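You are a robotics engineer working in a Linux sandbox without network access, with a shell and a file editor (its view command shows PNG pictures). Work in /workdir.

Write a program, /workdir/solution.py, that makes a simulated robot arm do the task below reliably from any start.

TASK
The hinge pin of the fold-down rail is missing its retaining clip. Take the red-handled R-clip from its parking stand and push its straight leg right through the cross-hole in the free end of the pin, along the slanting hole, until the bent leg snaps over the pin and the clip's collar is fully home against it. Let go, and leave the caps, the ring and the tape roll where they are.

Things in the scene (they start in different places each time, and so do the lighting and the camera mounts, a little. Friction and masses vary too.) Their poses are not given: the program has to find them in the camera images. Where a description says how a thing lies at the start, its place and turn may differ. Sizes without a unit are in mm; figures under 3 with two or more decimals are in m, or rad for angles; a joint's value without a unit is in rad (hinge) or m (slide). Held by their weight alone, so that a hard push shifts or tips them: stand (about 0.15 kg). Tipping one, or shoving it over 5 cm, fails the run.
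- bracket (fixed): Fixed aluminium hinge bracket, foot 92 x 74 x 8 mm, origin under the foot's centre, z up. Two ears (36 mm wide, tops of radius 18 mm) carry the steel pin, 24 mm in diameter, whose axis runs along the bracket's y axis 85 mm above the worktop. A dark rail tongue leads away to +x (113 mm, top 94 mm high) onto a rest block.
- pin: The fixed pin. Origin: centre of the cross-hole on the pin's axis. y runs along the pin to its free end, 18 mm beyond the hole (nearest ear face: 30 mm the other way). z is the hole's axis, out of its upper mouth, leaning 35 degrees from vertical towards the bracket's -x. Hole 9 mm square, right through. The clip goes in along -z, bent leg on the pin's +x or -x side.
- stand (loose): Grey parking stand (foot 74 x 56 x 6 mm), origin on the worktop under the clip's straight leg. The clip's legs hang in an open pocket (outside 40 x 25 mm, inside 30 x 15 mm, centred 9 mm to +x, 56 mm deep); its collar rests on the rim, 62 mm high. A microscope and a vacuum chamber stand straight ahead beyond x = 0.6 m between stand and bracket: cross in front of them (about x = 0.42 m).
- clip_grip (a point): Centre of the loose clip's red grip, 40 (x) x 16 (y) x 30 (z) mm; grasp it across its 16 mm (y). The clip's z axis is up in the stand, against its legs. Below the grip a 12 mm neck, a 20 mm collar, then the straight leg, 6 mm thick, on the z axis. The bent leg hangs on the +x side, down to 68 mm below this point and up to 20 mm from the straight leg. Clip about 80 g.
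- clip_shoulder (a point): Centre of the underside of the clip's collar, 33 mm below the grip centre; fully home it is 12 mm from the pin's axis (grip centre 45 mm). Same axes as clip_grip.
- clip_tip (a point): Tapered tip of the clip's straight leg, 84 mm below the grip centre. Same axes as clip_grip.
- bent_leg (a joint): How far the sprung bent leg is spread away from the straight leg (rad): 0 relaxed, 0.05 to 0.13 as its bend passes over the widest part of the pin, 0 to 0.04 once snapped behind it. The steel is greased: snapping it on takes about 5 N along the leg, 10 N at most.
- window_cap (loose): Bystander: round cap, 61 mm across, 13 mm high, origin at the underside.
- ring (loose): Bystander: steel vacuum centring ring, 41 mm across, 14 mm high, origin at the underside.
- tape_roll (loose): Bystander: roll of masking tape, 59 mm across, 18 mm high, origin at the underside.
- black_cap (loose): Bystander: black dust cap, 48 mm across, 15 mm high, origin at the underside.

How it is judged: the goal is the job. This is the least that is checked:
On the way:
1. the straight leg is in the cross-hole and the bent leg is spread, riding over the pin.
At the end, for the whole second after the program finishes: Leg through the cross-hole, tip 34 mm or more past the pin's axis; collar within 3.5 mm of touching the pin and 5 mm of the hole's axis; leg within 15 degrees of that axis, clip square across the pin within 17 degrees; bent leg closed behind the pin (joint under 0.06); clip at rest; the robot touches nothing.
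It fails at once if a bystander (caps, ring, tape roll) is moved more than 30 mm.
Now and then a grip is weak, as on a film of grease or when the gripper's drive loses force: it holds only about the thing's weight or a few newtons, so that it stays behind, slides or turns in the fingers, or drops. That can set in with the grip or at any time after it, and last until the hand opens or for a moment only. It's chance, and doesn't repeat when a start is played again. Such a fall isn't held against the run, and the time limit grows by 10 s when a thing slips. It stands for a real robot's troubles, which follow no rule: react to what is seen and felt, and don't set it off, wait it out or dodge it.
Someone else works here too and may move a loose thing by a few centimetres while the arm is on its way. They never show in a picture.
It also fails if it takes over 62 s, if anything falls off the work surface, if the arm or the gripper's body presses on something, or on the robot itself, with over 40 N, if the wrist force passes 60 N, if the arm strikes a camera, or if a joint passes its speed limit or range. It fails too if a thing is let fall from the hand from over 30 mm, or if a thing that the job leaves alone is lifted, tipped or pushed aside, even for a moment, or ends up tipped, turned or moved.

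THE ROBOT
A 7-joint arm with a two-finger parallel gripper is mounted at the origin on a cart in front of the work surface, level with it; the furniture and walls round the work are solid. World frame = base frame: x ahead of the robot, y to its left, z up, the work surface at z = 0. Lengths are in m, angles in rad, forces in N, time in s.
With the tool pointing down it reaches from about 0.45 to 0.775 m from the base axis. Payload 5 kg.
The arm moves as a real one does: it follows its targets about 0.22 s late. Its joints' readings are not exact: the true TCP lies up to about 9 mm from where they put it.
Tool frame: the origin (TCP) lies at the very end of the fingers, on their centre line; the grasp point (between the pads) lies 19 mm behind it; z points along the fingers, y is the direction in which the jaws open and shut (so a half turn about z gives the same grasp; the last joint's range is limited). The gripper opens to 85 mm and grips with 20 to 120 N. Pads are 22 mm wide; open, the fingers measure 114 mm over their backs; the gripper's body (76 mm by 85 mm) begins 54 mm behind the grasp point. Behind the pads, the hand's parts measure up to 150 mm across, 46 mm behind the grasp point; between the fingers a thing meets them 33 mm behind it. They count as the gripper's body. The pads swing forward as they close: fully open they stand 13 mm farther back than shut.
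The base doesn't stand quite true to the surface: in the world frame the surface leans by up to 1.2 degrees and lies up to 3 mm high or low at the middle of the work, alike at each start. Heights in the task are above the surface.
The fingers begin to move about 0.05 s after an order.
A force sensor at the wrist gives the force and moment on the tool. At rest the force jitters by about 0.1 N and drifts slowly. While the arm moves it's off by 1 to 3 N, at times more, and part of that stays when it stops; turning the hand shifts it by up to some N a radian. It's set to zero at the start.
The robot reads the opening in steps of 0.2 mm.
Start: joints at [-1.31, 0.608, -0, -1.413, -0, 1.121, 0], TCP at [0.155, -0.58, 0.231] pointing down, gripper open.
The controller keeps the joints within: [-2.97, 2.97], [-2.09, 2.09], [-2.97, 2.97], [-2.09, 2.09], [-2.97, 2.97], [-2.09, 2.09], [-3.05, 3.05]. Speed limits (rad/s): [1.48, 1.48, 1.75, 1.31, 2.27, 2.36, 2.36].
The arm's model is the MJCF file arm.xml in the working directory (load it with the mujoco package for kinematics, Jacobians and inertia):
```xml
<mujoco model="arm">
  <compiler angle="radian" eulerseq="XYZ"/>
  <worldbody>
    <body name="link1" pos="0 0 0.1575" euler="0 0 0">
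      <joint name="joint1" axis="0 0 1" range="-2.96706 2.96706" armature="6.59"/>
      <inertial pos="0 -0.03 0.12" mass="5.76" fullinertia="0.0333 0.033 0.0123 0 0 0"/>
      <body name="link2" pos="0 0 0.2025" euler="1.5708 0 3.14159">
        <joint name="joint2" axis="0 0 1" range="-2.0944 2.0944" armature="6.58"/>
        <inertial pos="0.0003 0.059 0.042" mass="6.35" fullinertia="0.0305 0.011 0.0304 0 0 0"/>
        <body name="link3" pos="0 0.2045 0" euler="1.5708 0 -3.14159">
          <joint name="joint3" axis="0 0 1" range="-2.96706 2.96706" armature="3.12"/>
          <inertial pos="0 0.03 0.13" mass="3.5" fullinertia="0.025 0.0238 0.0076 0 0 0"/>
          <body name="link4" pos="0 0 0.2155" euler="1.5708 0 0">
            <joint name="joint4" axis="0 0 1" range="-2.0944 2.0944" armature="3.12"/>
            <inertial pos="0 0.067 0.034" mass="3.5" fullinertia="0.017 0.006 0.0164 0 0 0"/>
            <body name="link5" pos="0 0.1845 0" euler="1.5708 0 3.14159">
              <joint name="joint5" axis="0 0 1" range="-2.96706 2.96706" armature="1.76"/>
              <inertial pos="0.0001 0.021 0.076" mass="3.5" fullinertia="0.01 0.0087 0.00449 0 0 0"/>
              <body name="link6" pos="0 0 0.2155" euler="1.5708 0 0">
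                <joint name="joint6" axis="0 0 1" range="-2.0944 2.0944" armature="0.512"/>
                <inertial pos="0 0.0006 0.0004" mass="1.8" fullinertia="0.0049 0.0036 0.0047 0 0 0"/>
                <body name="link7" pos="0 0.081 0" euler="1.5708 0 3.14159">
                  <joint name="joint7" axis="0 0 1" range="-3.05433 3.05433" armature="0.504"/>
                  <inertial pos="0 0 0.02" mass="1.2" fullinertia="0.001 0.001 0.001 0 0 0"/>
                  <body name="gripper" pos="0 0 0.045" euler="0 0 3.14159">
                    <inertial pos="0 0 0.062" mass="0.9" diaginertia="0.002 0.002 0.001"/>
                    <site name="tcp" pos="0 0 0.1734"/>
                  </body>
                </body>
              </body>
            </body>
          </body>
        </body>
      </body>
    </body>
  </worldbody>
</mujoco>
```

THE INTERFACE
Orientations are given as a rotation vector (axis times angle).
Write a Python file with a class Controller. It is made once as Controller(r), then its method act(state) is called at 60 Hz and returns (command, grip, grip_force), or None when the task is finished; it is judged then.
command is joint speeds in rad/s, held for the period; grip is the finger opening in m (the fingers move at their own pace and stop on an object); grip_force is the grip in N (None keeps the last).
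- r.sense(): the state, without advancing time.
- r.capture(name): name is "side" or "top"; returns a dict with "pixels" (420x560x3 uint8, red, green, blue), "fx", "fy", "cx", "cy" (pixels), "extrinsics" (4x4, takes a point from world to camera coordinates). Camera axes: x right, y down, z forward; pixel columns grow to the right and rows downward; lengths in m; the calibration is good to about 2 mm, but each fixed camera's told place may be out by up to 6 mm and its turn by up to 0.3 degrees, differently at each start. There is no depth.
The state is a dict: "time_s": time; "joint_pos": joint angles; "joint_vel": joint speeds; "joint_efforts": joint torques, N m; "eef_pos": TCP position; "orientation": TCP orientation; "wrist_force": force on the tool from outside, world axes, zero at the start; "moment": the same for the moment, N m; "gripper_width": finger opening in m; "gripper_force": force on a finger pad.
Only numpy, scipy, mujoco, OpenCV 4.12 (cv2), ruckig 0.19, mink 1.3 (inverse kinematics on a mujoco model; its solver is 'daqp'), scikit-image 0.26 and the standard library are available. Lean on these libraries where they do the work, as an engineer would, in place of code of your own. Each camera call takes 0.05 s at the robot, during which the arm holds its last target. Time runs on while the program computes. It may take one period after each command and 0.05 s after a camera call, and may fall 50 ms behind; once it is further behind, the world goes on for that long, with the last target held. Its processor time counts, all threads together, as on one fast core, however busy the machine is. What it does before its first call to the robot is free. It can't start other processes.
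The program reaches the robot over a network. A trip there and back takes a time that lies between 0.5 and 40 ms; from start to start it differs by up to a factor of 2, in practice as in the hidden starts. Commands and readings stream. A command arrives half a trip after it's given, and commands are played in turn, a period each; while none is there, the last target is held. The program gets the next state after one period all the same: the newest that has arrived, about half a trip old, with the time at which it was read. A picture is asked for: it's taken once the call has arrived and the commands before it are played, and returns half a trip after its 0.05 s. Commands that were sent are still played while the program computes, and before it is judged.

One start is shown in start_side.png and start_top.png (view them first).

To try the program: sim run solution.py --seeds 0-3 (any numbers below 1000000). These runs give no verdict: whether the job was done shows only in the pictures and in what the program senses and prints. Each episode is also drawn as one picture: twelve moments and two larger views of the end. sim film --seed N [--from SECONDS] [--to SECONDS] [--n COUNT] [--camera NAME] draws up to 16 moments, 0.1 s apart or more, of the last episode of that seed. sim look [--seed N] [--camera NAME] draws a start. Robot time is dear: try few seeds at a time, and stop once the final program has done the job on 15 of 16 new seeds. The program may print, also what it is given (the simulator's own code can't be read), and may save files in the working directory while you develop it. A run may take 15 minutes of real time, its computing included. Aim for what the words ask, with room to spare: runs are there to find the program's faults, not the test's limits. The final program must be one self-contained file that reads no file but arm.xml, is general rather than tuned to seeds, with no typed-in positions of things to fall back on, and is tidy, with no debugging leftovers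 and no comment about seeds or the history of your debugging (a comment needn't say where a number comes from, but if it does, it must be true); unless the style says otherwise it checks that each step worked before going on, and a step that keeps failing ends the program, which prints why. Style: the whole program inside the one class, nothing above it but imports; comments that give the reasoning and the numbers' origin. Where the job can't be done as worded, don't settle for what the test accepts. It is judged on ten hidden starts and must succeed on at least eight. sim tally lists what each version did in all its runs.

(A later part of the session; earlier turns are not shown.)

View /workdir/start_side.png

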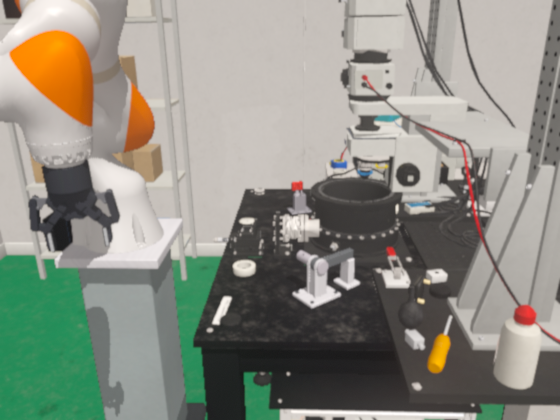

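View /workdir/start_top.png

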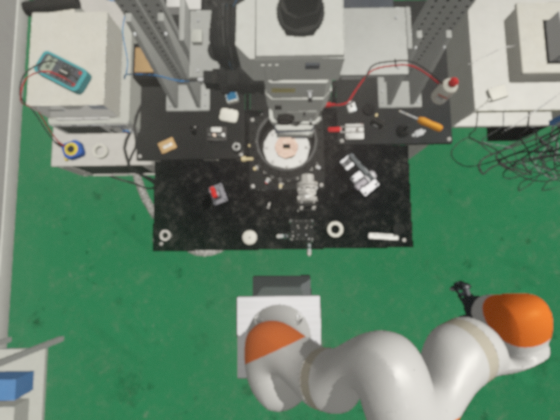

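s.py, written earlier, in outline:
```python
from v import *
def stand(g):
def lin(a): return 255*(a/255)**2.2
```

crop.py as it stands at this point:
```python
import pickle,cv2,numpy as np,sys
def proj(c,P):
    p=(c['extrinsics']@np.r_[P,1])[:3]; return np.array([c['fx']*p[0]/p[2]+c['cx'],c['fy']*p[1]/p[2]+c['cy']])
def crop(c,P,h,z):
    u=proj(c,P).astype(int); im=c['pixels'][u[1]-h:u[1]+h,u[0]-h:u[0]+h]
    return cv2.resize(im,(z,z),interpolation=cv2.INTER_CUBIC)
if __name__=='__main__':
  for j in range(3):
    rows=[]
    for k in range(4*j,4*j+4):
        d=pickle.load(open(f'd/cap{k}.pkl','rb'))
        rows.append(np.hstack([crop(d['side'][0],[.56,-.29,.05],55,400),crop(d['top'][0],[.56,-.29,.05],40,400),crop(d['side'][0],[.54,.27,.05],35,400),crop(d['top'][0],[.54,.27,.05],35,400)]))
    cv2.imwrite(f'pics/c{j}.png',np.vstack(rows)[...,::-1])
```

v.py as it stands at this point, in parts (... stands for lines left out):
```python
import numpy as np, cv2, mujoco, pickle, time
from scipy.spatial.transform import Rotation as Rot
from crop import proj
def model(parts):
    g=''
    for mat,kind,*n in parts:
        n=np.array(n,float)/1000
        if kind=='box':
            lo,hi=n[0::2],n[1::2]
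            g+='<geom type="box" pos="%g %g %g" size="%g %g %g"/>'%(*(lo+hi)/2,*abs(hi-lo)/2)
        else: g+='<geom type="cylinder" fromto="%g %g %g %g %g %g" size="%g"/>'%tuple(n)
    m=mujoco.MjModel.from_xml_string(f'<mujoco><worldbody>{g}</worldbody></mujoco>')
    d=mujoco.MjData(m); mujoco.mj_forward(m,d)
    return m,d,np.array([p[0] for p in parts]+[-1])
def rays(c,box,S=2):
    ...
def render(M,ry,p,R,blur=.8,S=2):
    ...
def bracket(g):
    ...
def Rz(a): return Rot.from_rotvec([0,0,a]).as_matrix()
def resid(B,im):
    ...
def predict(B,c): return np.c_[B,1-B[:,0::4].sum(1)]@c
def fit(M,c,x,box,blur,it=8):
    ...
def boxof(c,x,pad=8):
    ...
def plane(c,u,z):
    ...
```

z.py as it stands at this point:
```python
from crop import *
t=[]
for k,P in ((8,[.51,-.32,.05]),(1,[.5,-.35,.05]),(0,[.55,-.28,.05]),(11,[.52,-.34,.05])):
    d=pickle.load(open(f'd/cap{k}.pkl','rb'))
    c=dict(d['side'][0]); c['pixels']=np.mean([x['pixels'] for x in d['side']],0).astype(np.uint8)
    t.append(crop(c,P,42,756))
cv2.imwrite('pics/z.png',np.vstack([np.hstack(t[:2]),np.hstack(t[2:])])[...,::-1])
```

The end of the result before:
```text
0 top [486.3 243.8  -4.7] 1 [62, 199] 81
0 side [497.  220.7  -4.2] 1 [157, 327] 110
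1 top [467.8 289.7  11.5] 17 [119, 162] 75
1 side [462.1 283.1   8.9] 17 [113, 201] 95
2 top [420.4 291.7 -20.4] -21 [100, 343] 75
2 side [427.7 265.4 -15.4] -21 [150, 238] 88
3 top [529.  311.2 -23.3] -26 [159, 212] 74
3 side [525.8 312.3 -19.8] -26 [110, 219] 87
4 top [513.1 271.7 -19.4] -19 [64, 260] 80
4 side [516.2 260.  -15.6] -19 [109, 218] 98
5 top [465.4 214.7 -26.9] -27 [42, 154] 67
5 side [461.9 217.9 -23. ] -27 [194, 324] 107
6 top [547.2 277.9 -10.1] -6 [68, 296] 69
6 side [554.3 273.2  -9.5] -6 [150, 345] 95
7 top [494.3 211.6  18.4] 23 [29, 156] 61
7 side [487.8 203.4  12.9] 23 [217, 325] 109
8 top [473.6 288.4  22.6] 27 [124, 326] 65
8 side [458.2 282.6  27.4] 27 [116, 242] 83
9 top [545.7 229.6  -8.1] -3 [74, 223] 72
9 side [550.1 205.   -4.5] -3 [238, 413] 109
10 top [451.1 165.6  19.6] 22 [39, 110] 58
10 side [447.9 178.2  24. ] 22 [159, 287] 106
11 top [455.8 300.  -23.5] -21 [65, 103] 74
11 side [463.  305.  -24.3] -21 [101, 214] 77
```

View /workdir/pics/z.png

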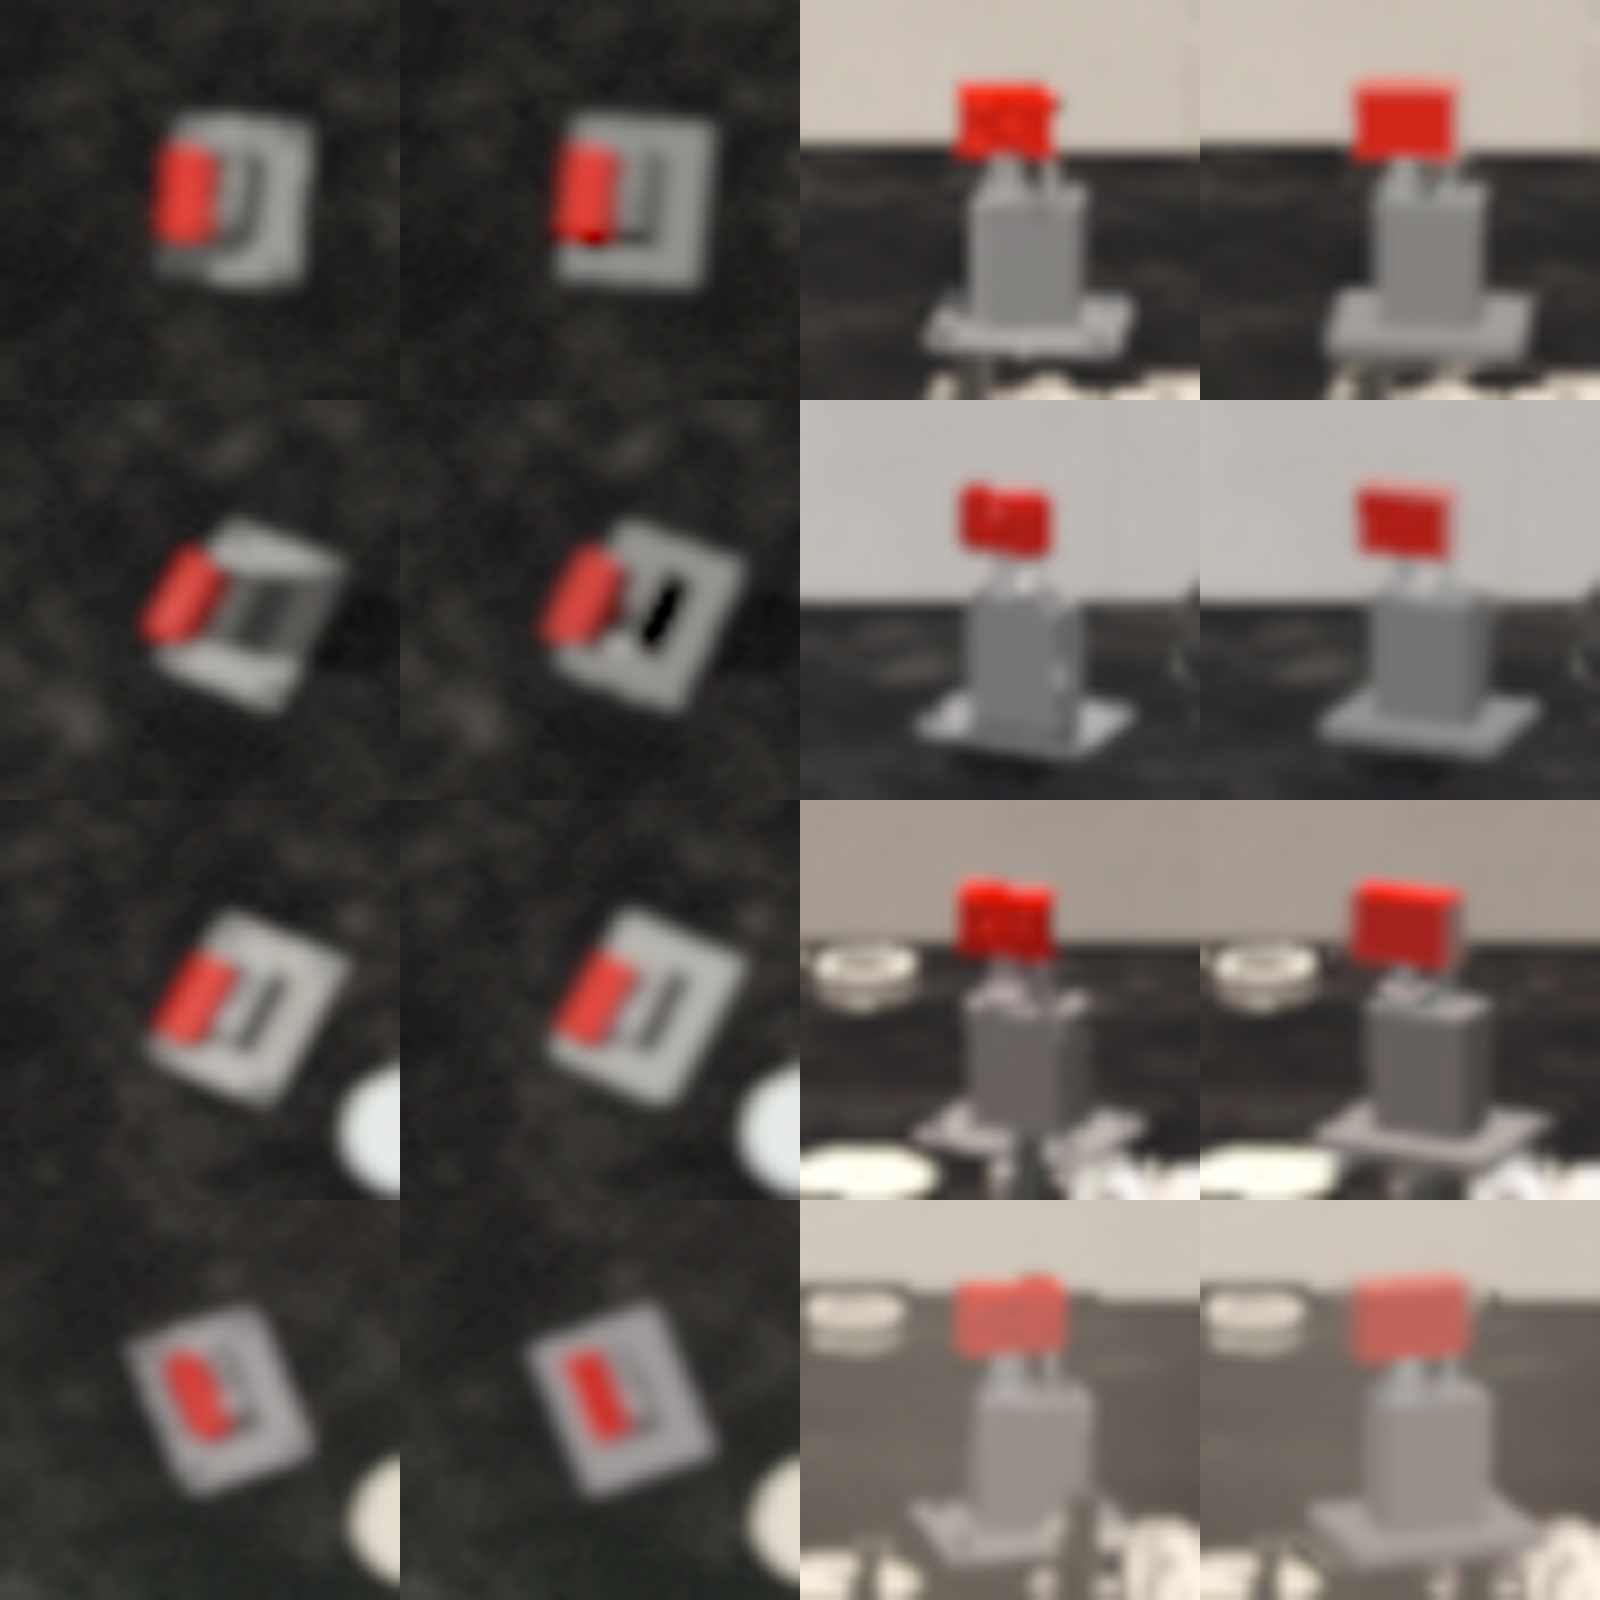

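```bash
cd /workdir; cat > core.py <<'E'
import cv2
import mink
import mujoco
import numpy as np
from scipy.interpolate import PchipInterpolator
from scipy.spatial.transform import Rotation


class Controller:
    DT = 1 / 60
    SPEED_LIMIT = np.array([1.48, 1.48, 1.75, 1.31, 2.27, 2.36, 2.36])
    LEAN = np.radians([-0.64, 0.55, 0.0])
    BLUR = {"top": 1.0, "side": 0.76}
    BRACKET = [
        (0, -46, 46, -37, 37, 0, 8), (0, 79, 123, -25, 25, 0, 7), (0, 91, 111, -14, 14, 0, 72),
        (0, -18, 18, 8, 16, 8, 85), (0, 0, 8, 85, 0, 16, 85, 18),
        (0, -18, 18, -16, -8, 8, 85), (0, 0, -16, 85, 0, -8, 85, 18),
        (0, 0, 0, 85, 0, 64, 85, 12), (0, 0, -21.5, 85, 0, -16, 85, 16.5),
        (1, 0, 113, -7, 7, 72, 94), (1, 0, -7, 85, 0, 7, 85, 16)]
    PARKED = [(0, -28, 46, -28, 28, 0, 6), (0, -11, 29, -12.5, 12.5, 0, 62), (1, -20, 20, -8, 8, 80, 110),
        (2, 0, 0, 62, 0, 0, 68, 10), (2, 0, 0, 62, 0, 0, 80, 6), (2, 17, 0, 50, 17, 0, 80, 2)]

    def __init__(self, r):
        cv2.setNumThreads(1)
        self.r = r
        self.arm = mink.Configuration(mujoco.MjModel.from_xml_path("arm.xml"))
        self.reach = mink.FrameTask("tcp", "site", position_cost=1.0, orientation_cost=0.5)
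        self.posture = mink.PostureTask(self.arm.model, cost=[0, 0, 3e-3, 0, 0, 0, 0])
        self.posture.set_target(np.zeros(7))
        self.limits = [mink.ConfigurationLimit(self.arm.model, min_distance_from_limits=0.04)]
        self.bracket_model = self.build(self.BRACKET)
        self.parked_model = self.build(self.PARKED)
        self.level = self.pose(turn=self.LEAN) @ self.pose([0, 0, 0.005])
        self.opening, self.squeeze = 0.085, 20.0
        self.steps = self.job()

    def act(self, state):
        self.state = state
        speeds = next(self.steps, None)
        return None if speeds is None else (speeds, self.opening, self.squeeze)

    @staticmethod
    def pose(place=(0, 0, 0), turn=(0, 0, 0)):
        T = np.eye(4)
        T[:3, :3] = Rotation.from_rotvec(turn).as_matrix()
        T[:3, 3] = place
        return T

    def tcp(self):
        return self.pose(self.state["eef_pos"], self.state["orientation"])

    def aim(self):
        return self.arm.get_transform_frame_to_world("tcp", "site").as_matrix()

    def step(self, T):
        self.reach.set_target(mink.SE3.from_matrix(T))
        speeds = mink.solve_ik(self.arm, [self.reach, self.posture], self.DT, "daqp", 1e-5, limits=self.limits)
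        speeds /= max(1.0, np.max(np.abs(speeds) / (0.8 * self.SPEED_LIMIT)))
        self.arm.integrate_inplace(speeds, self.DT)
        return speeds

    def wait(self, seconds):
        for _ in range(round(seconds / self.DT)):
            yield np.zeros(7)

    def move(self, goal, via=(), speed=0.25, settle=0.0):
        start = self.aim()
        points = np.array([start[:3, 3], *via, goal[:3, 3]])
        along = np.r_[0, np.cumsum(np.linalg.norm(np.diff(points, axis=0), axis=1) + 1e-6)]
        path = PchipInterpolator(along / along[-1], points)
        turn = Rotation.from_matrix(goal[:3, :3] @ start[:3, :3].T).as_rotvec()
        seconds = max(along[-1] / speed, np.linalg.norm(turn) / 0.7, np.sqrt(along[-1] / 0.2), 0.2)
        for t in np.linspace(0, 1, int(seconds / self.DT) + 1)[1:]:
            s = t * t * (3 - 2 * t)
            T = self.pose(path(s), turn * s)
            T[:3, :3] = T[:3, :3] @ start[:3, :3]
            yield self.step(T)
        yield from self.wait(settle)

    # vision
    @staticmethod
    def build(parts):
        geoms = ""
        for part in parts:
            n = np.array(part[1:]) / 1000
            if len(n) == 6:
                geoms += '<geom type="box" pos="%g %g %g" size="%g %g %g"/>' % (*(n[1::2] + n[::2]) / 2, *(n[1::2] - n[::2]) / 2)
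            else:
                geoms += '<geom type="cylinder" fromto="%g %g %g %g %g %g" size="%g"/>' % tuple(n)
        model = mujoco.MjModel.from_xml_string(f"<mujoco><worldbody>{geoms}</worldbody></mujoco>")
        data = mujoco.MjData(model)
        mujoco.mj_forward(model, data)
        signs = np.array(np.meshgrid(*[[-1, 1]] * 3)).reshape(3, -1).T
        corners = np.vstack([p + (signs * box[3:]) @ R.reshape(3, 3).T for p, R, box in zip(data.geom_xpos, data.geom_xmat, model.geom_aabb)])
        return model, data, np.array([part[0] for part in parts] + [-1]), corners

    def look(self, name):
        shot = dict(self.r.capture(name), name=name)
        shot["place"] = np.linalg.inv(shot["extrinsics"])
        return shot

    @staticmethod
    def project(shot, points):
        p = (points - shot["place"][:3, 3]) @ shot["place"][:3, :3]
        return p[..., :2] / p[..., 2:] * [shot["fx"], shot["fy"]] + [shot["cx"], shot["cy"]]

    @staticmethod
    def rays(shot, pixels):
        xy = (pixels - np.array([shot["cx"], shot["cy"]])) / [shot["fx"], shot["fy"]]
        return xy @ shot["place"][:3, :2].T + shot["place"][:3, 2]

    def at_height(self, shot, pixels, height):
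        eye, rays, up = shot["place"][:3, 3], self.rays(shot, pixels), self.level[:3, 2]
        return eye + rays * ((height + (self.level[:3, 3] - eye) @ up) / (rays @ up))[..., None]

    def window(self, shot, body, T, margin):
        pixels = self.project(shot, body[3] @ T[:3, :3].T + T[:3, 3])
        low = np.clip(pixels.min(0) - margin, 0, [556, 416]).astype(int)
        high = np.clip(pixels.max(0) + margin + 1, low + 4, [560, 420]).astype(int)
        u, v = np.meshgrid(*[np.arange(a - 0.25, b - 0.5, 0.5) for a, b in zip(low, high)])
        u[::2] -= 0.125; u[1::2] += 0.125; v[:, ::2] += 0.125; v[:, 1::2] -= 0.125
        return np.ascontiguousarray(shot["pixels"][low[1]:high[1], low[0]:high[0]]), self.rays(shot, np.dstack([u, v])), low

    def render(self, shot, rays, body, T):
        model, data, materials, _ = body
        h, w = rays.shape[:2]
        hit, distance, normal = np.empty(h * w, np.int32), np.empty(h * w), np.empty(h * w * 3)
        R = T[:3, :3]
        mujoco.mj_multiRay(model, data, (shot["place"][:3, 3] - T[:3, 3]) @ R, (rays.reshape(-1, 3) @ R).ravel(), None, True, -1, hit, distance, normal, h * w, 10)
        layers = np.zeros((h * w, materials.max() + 1, 4), np.float32)
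        seen = np.flatnonzero(hit >= 0)
        layers[seen, materials[hit[seen]]] = np.c_[np.ones(len(seen)), normal.reshape(-1, 3)[seen]]
        layers = layers.reshape(h, w, -1)
        layers = (layers[::2, ::2] + layers[1::2, ::2] + layers[::2, 1::2] + layers[1::2, 1::2]) / 4
        return cv2.GaussianBlur(layers, (0, 0), self.BLUR[shot["name"]]).reshape(h * w // 4, -1)

    def nudge(self, T, twist):
        out = T.copy()
        out[:3, :3] = Rotation.from_rotvec(twist[3:]).as_matrix() @ T[:3, :3]
        out[:3, 3] += twist[:3]
        return out

    def fit(self, shots, body, T, twists, rounds=6):
        views = [(shot, *self.window(shot, body, T, 6)[:2]) for shot in shots]
        for _ in range(rounds):
            H, g, cost = 1e-3 * np.eye(len(twists)), np.zeros(len(twists)), 0.0
            for shot, patch, rays in views:
                layers = self.render(shot, rays, body, T)
                cover = layers[:, ::4].sum(1, keepdims=True)
                hole = cv2.dilate((cover > 0.05).reshape(patch.shape[:2]).astype(np.uint8), np.ones((3, 3)))
                behind = (cv2.inpaint(patch, hole, 2, cv2.INPAINT_NS).reshape(-1, 3) / 255) ** 2.2
                light = (patch.reshape(-1, 3) / 255) ** 2.2 - behind * (1 - cover)
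                weight = np.ones(len(light))
                for _ in range(3):
                    colours = np.linalg.solve((layers.T * weight) @ layers + 0.01 * np.eye(layers.shape[1]), (layers.T * weight) @ light)
                    misfit = light - layers @ colours
                    weight = 1 / (1 + (misfit ** 2).mean(1) / 0.1 ** 2)
                cost -= np.log(weight).sum()
                J = []
                for twist in twists:
                    change = (self.render(shot, rays, body, self.nudge(T, twist / 2)) - self.render(shot, rays, body, self.nudge(T, -twist / 2)))
                    J.append((change @ colours - behind * change[:, ::4].sum(1, keepdims=True)).ravel())
                J = np.array(J)
                H += (J * np.repeat(weight, 3)) @ J.T
                g += (J * np.repeat(weight, 3)) @ misfit.ravel()
            update = np.clip(1.3 * np.linalg.solve(H, g), -1.5, 1.5)
            T = self.nudge(T, update @ twists)
            if np.abs(update).max() < 0.08:
                break
        return T, cost

    def on_table(self, point, yaw):
        local = (point - self.level[:3, 3]) @ self.level[:3, :3]
        return self.level @ self.pose([*local[:2], 0], [0, 0, yaw])

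    def flat_twists(self, shot, T, turn):
        size = np.linalg.norm(shot["place"][:3, 3] - T[:3, 3]) / shot["fx"]
        return np.array([[*shot["place"][:3, 0] * size, 0, 0, 0], [*shot["place"][:3, 1] * size, 0, 0, 0], [0, 0, 0, *self.level[:3, 2] * turn]])

    def fuse(self, shots, points, height, doubt=0.004):
        up = self.level[:3, 2]
        A, b = np.outer(up, up) * (doubt / 0.002) ** 2, up * (height + up @ self.level[:3, 3]) * (doubt / 0.002) ** 2
        for shot, point in zip(shots, points):
            d = point - shot["place"][:3, 3]
            across = np.eye(3) - np.outer(d, d) / (d @ d)
            A, b = A + across, b + across @ point
        return np.linalg.solve(A, b)

    def find_bracket(self, top, side):
        grey = top["pixels"].mean(2).astype(np.float32)
        def search(centre, yaws, reach):
            best = []
            for yaw in yaws:
                T = self.on_table(centre, yaw)
                patch, rays, low = self.window(top, self.bracket_model, T, 2)
                layers = self.render(top, rays, self.bracket_model, T)
                template = (layers[:, 0] + 0.35 * layers[:, 4]).reshape(patch.shape[:2])
                a = np.maximum(low - reach, 0); b = low + patch.shape[1::-1] + reach
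                _, score, _, at = cv2.minMaxLoc(cv2.matchTemplate(grey[a[1]:b[1], a[0]:b[0]], template, cv2.TM_CCOEFF_NORMED))
                best.append((score, yaw, self.at_height(top, self.project(top, T[:3, 3] + [0, 0, 0.03]) + a + at - low, 0.03)))
            return max(best, key=lambda b: b[0])
        score, yaw, centre = search(np.array([0.55, -0.3, 0]), np.radians(np.arange(0, 360, 10)), 55)
        score, yaw, centre = search(centre, yaw + np.radians([-8, -4, 0, 4, 8]), 5)
        T = self.on_table(centre, yaw)
        A, _ = self.fit([top], self.bracket_model, T, self.flat_twists(top, T, 0.05))
        B, _ = self.fit([side], self.bracket_model, A, self.flat_twists(side, T, 0.04), 10)
        B2 = B.copy(); B2[:3, 3] = self.fuse([top, side], [A[:3, 3], B[:3, 3]], 0)
        print("bracket", score, A[:3, 3], B[:3, 3], B2[:3, 3], np.degrees([np.arctan2(X[1, 0], X[0, 0]) for X in (A, B)]))
        return B2

    def red(self, shot):
        p = shot["pixels"].astype(np.int16)
        return (p[..., 0] - p[..., 1:].max(2) > 50) & (p[..., 0] > 1.5 * p[..., 1]) & (p[..., 1] - p[..., 2] < 30)

    def find_stand(self, top, side):
        n, labels, stats, centres = cv2.connectedComponentsWithStats(self.red(top).astype(np.uint8))
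        P = self.at_height(top, centres, 0.1)
        i = [i for i in range(1, n) if 0.36 < P[i, 0] < 0.68 and 0 < P[i, 1] < 0.5 and stats[i, 4] > 25][0]
        e = np.linalg.eigh(np.cov(self.at_height(top, np.argwhere(labels == i)[:, ::-1], 0.1)[:, :2].T))[1][:, 1]
        yaw = np.arctan(e[1] / e[0])
        T = self.on_table(P[i], yaw)
        A, _ = min((self.fit([top], self.parked_model, self.on_table(P[i], yaw + f), self.flat_twists(top, T, 0.12)) for f in (0, np.pi)), key=lambda a: a[1])
        B, _ = self.fit([side], self.parked_model, A, self.flat_twists(side, T, 0.12)[:2], 10)
        A2 = A.copy(); A2[:3, 3] = self.fuse([top, side], [A[:3, 3], B[:3, 3]], 0)
        print("stand", A[:3, 3], B[:3, 3], A2[:3, 3], np.degrees(np.arctan2(A[1, 0], A[0, 0])))
        return A2
E
cat > ex1.txt <<'E'

    def snap(s,tag):
        s.shots.append((tag,s.look('top'),s.look('side'),dict(s.state)))
    def job(s):
        import pickle,os
        s.shots=[];log=[]
        for v in s.explore():
            log.append(np.r_[s.state['time_s'],s.aim()[:3,3],s.state['eef_pos'],s.state['wrist_force'],s.state['moment'],s.state['gripper_width'],s.state['gripper_force']]); yield v
        k=len([f for f in os.listdir('d') if f.startswith('ex')])
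        pickle.dump((s.shots,np.array(log),s.info),open('d/ex%d.pkl'%k,'wb'))
    def probe(s,d,dist,v,thr):
        yield from s.wait(.4); f0=s.state['wrist_force'].copy(); T=s.aim(); print('probe',s.state['time_s'])
        for i in range(int(dist/v*60)):
            T=s.nudge(T,np.r_[d*v/60,0,0,0]); yield s.step(T)
            if -(s.state['wrist_force']-f0)@d>thr: print('hit',s.state['time_s'],s.state['eef_pos']); break
        yield from s.wait(.6)
    def explore(s):
        s.arm.update(s.state['joint_pos']); s.snap('start'); _,top,side,_=s.shots[0]
        B=s.find_bracket(top,side); S=s.find_stand(top,side); s.info=dict(B=B,S=S)
        yield from s.wait(.05); print(s.state['time_s'])
        hand=s.pose([0,0,-.017],[np.pi,0,0]); clip=S@s.pose([0,0,.095]); g=clip@hand
        up=lambda T,h:s.pose([0,0,h])@T
        yield from s.move(up(g,.10),[[.38,-.3,.25],[.42,0,.25],[.43,.13,.24]],.3,.5); s.snap('hover')
        yield from s.move(up(g,.045),settle=.5); s.snap('low')
        s.opening=.04; yield from s.wait(.7); s.snap('low40'); s.opening=.06; yield from s.wait(.4)
        yield from s.move(g,settle=.5); s.snap('at')
        print('close',s.state['time_s'])
        for i in range(90): s.opening=.06-i*.0006; yield np.zeros(7)
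        s.squeeze=100; s.opening=0; yield from s.wait(.6); s.snap('shut')
        yield from s.move(up(g,.1),settle=.5); s.snap('lifted')
        pin=B@s.pose([0,.046,.085],[0,-np.radians(35),0])
        at=lambda x,y,z: pin@s.pose([x,y,z+.084])@hand
        yield from s.move(at(0,0,.05),[[.43,.1,.22],[.42,-.1,.23]],.25,.5); s.snap('pre')
        yield from s.move(at(.03,-.004,.03)); yield from s.move(at(.03,-.004,-.016),settle=.3); s.snap('px')
        yield from s.probe(-pin[:3,0],.03,.008,2.5); s.snap('hitx')
        yield from s.move(at(.03,-.004,-.016)); yield from s.move(at(.03,.038,-.016)); yield from s.move(at(0,.038,-.016))
        yield from s.probe(-pin[:3,1],.03,.008,2.5); s.snap('hity')
        yield from s.move(at(0,.038,-.016),settle=.4)
E
cat core.py ex1.txt > ex.py; sim run ex.py --seeds 0; ls pics
```

```text
seed 0: ran (26.45 s, 0.19 s of it while the program computed)
  peaks (forces smoothed over 0.04 s; joint_speed as a share of its limit): {'wrist_N': 10.88, 'joint_speed': 0.79}
  printed:
    bracket 0.9594255685806274 [ 0.46881862 -0.41159607  0.00507546] [ 0.4655336  -0.41160939  0.00546715] [ 0.46715742 -0.41150549  0.00519959] [14.82330405 14.62090166]
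    stand [ 0.46769275  0.28977688 -0.00280762] [ 0.46172807  0.28866847 -0.00478073] [ 0.46471528  0.28899415 -0.00299233] 11.34089200377639
    0.3667
    close 7.5833
    probe 16.375
    hit 18.6583 [ 0.44029285 -0.37391391  0.13960245]
    probe 20.9333
    hit 23.6833 [ 0.4239239  -0.355613    0.13173126]
seed 0 drawn, picture: /workdir/pics/film_13_0.png
1 run
c0.png
c1.png
c2.png
film_13_0.png
look_1.png
look_2.png
z.png
```

View /workdir/pics/film_13_0.png

```bash
cd /workdir; cat > sh.py <<'E'
from crop import *
shots,log,info=pickle.load(open(sys.argv[1],'rb'))
t=[]
for tag,top,side,st in shots[1:]:
    P=st['eef_pos']
    a=np.hstack([crop(top,P,40,400),crop(side,P,45 if P[1]<0 else 33,400)]); cv2.putText(a,tag,(5,20),0,.7,(255,255,0),2); t.append(a)
if len(t)%2:t.append(t[0]*0)
cv2.imwrite('pics/z.png',np.vstack([np.hstack(t[i:i+2]) for i in range(0,len(t),2)])[...,::-1])
def plot(t,ys,name,H=250,W=1500):
    out=[]
    for lab,y in ys:
        y=y.reshape(len(t),-1); im=np.full((H,W,3),255,np.uint8); lo,hi=y.min(),y.max()+1e-9
        for s in np.arange(np.ceil(t[0]),t[-1]):
            x=int((s-t[0])/(t[-1]-t[0])*W); cv2.line(im,(x,0),(x,H),(220,220,220)); cv2.putText(im,'%d'%s,(x,H-3),0,.4,(0,0,0))
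        for j in range(y.shape[1]):
            cv2.polylines(im,[np.c_[(t-t[0])/(t[-1]-t[0])*W,H-5-(y[:,j]-lo)/(hi-lo)*(H-10)].astype(np.int32)],False,[(0,0,255),(0,160,0),(255,0,0)][j%3])
        cv2.putText(im,'%s %.3f..%.3f'%(lab,lo,hi),(5,15),0,.5,(0,0,0)); out.append(im)
    cv2.imwrite(name,np.vstack(out))
plot(log[:,0],[('F',np.clip(log[:,7:10],-6,6)),('M',np.clip(log[:,10:13],-.6,.6)),('err',np.clip(log[:,4:7]-log[:,1:4],-.004,.004)*1e3),('w',log[:,13]),('gf',log[:,14])],'pics/p.png')
np.set_printoptions(precision=2,suppress=True,linewidth=200)
for a,b in((18.3,19.3),(23.4,24.3)):
  for r in log[(log[:,0]>a)&(log[:,0]<b)][::3]: print(r[0],r[1:4]*1e3,r[4:7]*1e3,r[7:15])
E
python sh.py d/ex0.pkl
```

View /workdir/pics/z.png

View /workdir/pics/p.png

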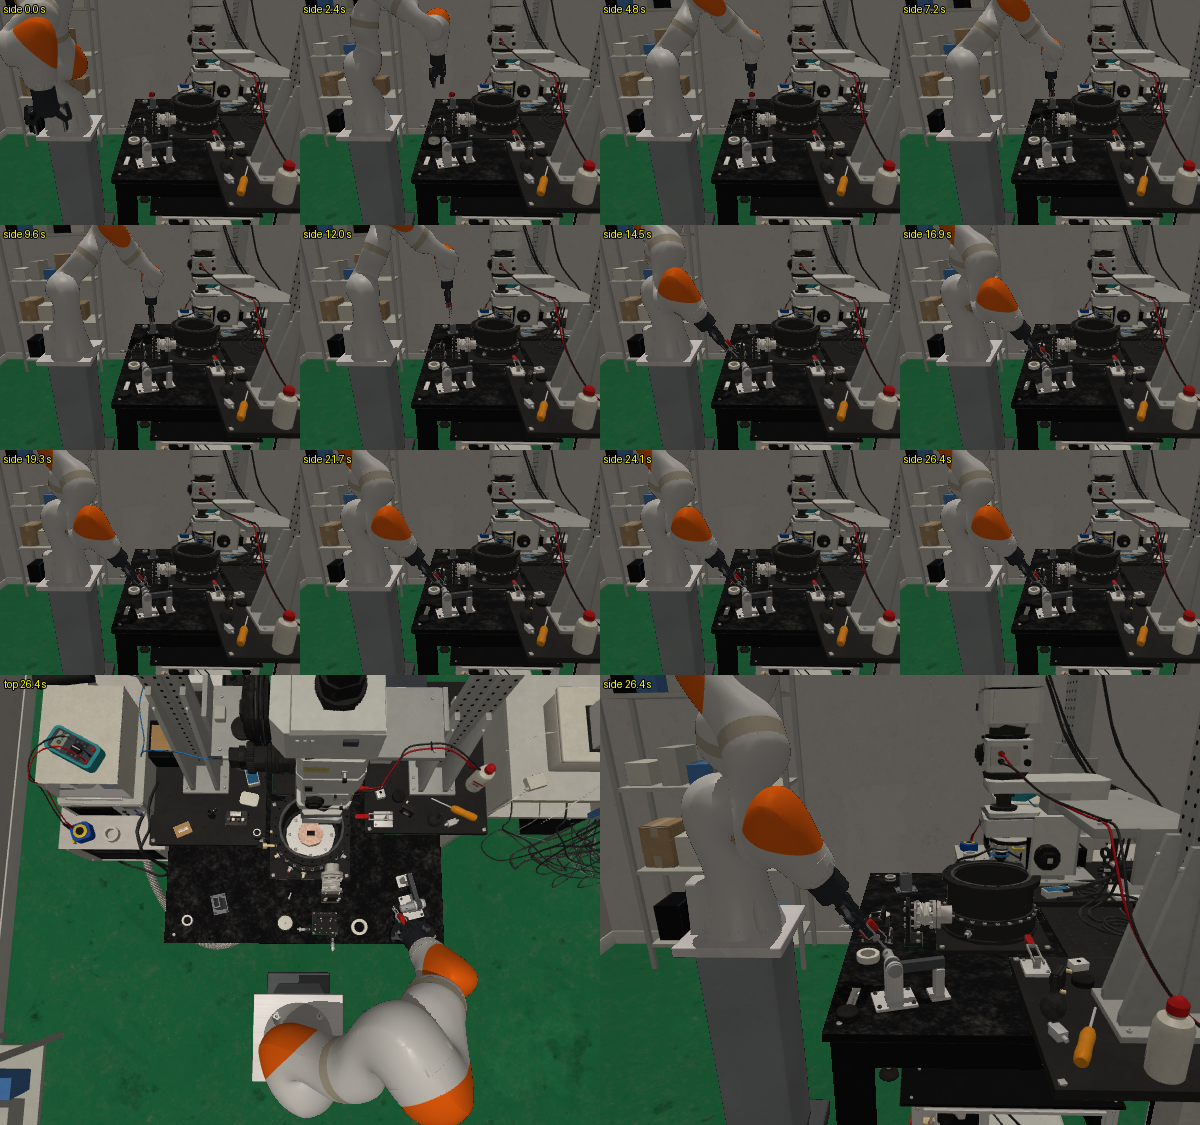

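```text
18.3083 [ 440.96 -373.77  140.08] [ 442.46 -373.35  141.12] [-0.59 -0.66 -1.06 -0.19  0.74 -0.02  0.01 97.4 ]
18.3583 [ 440.64 -373.85  139.86] [ 442.15 -373.43  140.9 ] [-0.62 -0.55 -0.88 -0.19  0.74 -0.01  0.01 97.4 ]
18.4083 [ 440.32 -373.94  139.63] [ 441.84 -373.5   140.67] [-0.75 -0.56 -0.99 -0.2   0.73 -0.01  0.01 97.4 ]
18.4583 [ 440.   -374.02  139.4 ] [ 441.51 -373.59  140.45] [-0.76 -0.58 -1.25 -0.19  0.73 -0.02  0.01 97.4 ]
18.5083 [ 439.68 -374.11  139.18] [ 441.18 -373.69  140.23] [-0.74 -0.37 -1.22 -0.19  0.74 -0.01  0.01 97.4 ]
18.5583 [ 439.36 -374.19  138.95] [ 440.87 -373.78  140.  ] [-1.08 -0.45 -0.78 -0.19  0.74 -0.01  0.01 97.4 ]
18.6083 [ 439.04 -374.28  138.73] [ 440.56 -373.85  139.78] [-0.7  -0.23 -1.22 -0.17  0.68 -0.01  0.01 97.4 ]
18.6583 [ 438.83 -374.33  138.58] [ 440.29 -373.91  139.6 ] [ 1.5  -0.18 -0.24 -0.08  0.1  -0.04  0.01 97.39]
18.7083 [ 438.83 -374.33  138.58] [ 440.08 -373.95  139.45] [ 3.26  0.13  1.14 -0.02 -0.44 -0.1   0.01 97.4 ]
18.7583 [ 438.83 -374.33  138.58] [ 439.91 -373.98  139.32] [ 4.77  0.16  2.13  0.06 -0.96 -0.15  0.01 97.4 ]
18.8083 [ 438.83 -374.33  138.58] [ 439.77 -374.01  139.23] [ 6.2   0.66  3.01  0.14 -1.35 -0.16  0.01 97.4 ]
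18.8583 [ 438.83 -374.33  138.58] [ 439.67 -374.02  139.18] [ 6.99  0.7   3.35  0.18 -1.61 -0.17  0.01 97.38]
18.9083 [ 438.83 -374.33  138.58] [ 439.6  -374.04  139.11] [ 7.73  0.43  3.71  0.2  -1.8  -0.19  0.01 97.37]
18.9583 [ 438.83 -374.33  138.58] [ 439.57 -374.05  139.1 ] [ 8.01  0.47  4.02  0.22 -1.92 -0.2   0.01 97.36]
19.0083 [ 438.83 -374.33  138.58] [ 439.54 -374.06  139.07] [ 8.19  0.44  3.92  0.23 -1.99 -0.21  0.01 97.36]
19.0583 [ 438.83 -374.33  138.58] [ 439.53 -374.05  139.06] [ 8.31  0.41  4.35  0.23 -2.04 -0.21  0.01 97.35]
19.1083 [ 438.83 -374.33  138.58] [ 439.5  -374.06  139.06] [ 8.55  0.36  4.34  0.24 -2.07 -0.21  0.01 97.36]
19.1583 [ 438.83 -374.33  138.58] [ 439.51 -374.05  139.06] [ 8.56  0.5   4.3   0.24 -2.09 -0.22  0.01 97.36]
19.2083 [ 438.83 -374.33  138.58] [ 439.5  -374.06  139.05] [ 8.6   0.48  4.24  0.25 -2.1  -0.22  0.01 97.36]
19.2583 [ 438.96 -374.3   138.67] [ 439.51 -374.06  139.05] [ 8.61  0.58  4.26  0.25 -2.11 -0.22  0.01 97.35]
23.4167 [ 423.91 -355.55  131.78] [ 423.39 -353.64  131.71] [-0.78 -0.16 -1.23 -0.18  0.74 -0.01  0.01 97.43]
23.4667 [ 424.01 -355.94  131.78] [ 423.48 -354.07  131.73] [-0.79 -0.65 -1.31 -0.18  0.74 -0.01  0.01 97.43]
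23.5167 [ 424.11 -356.32  131.79] [ 423.59 -354.44  131.73] [-0.85  0.18 -1.36 -0.18  0.74 -0.    0.01 97.43]
23.5667 [ 424.21 -356.71  131.79] [ 423.68 -354.84  131.73] [-0.28 -0.32 -1.34 -0.19  0.74 -0.    0.01 97.43]
23.6167 [ 424.31 -357.1   131.79] [ 423.79 -355.22  131.73] [-0.62 -0.41 -1.35 -0.19  0.75 -0.01  0.01 97.43]
23.6667 [ 424.42 -357.48  131.8 ] [ 423.89 -355.56  131.73] [-1.97  1.22 -1.27  0.17  0.88  0.26  0.01 97.55]
23.7167 [ 424.42 -357.48  131.8 ] [ 423.99 -355.73  131.72] [-2.41  3.24 -0.74  0.59  1.    0.56  0.01 97.62]
23.7667 [ 424.42 -357.48  131.8 ] [ 424.11 -355.88  131.7 ] [-3.05  5.29 -0.53  1.    1.14  0.88  0.01 97.68]
23.8167 [ 424.42 -357.48  131.8 ] [ 424.19 -355.99  131.66] [-3.4   6.57 -0.57  1.34  1.24  1.13  0.01 97.73]
23.8667 [ 424.42 -357.48  131.8 ] [ 424.26 -356.09  131.64] [-4.1   7.83 -0.4   1.58  1.3   1.3   0.01 97.77]
23.9167 [ 424.42 -357.48  131.8 ] [ 424.32 -356.14  131.63] [-4.29  8.31 -0.3   1.73  1.35  1.42  0.01 97.8 ]
23.9667 [ 424.42 -357.48  131.8 ] [ 424.33 -356.18  131.61] [-4.47  8.97 -0.23  1.83  1.38  1.49  0.01 97.82]
24.0167 [ 424.42 -357.48  131.8 ] [ 424.37 -356.19  131.61] [-4.72  9.4  -0.39  1.89  1.39  1.55  0.01 97.82]
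24.0667 [ 424.42 -357.48  131.8 ] [ 424.38 -356.22  131.61] [-4.87  9.55 -0.14  1.94  1.42  1.58  0.01 97.84]
24.1167 [ 424.42 -357.48  131.8 ] [ 424.39 -356.23  131.61] [-4.71  9.69 -0.09  1.97  1.42  1.6   0.01 97.85]
24.1667 [ 424.42 -357.48  131.8 ] [ 424.41 -356.24  131.61] [-4.7   9.66 -0.15  1.98  1.41  1.61  0.01 97.84]
24.2167 [ 424.42 -357.48  131.8 ] [ 424.39 -356.25  131.61] [-4.55  9.72  0.1   1.99  1.38  1.62  0.01 97.85]
24.2667 [ 424.42 -357.48  131.8 ] [ 424.42 -356.24  131.61] [-4.68  9.71  0.03  1.99  1.38  1.6   0.01 97.86]
```

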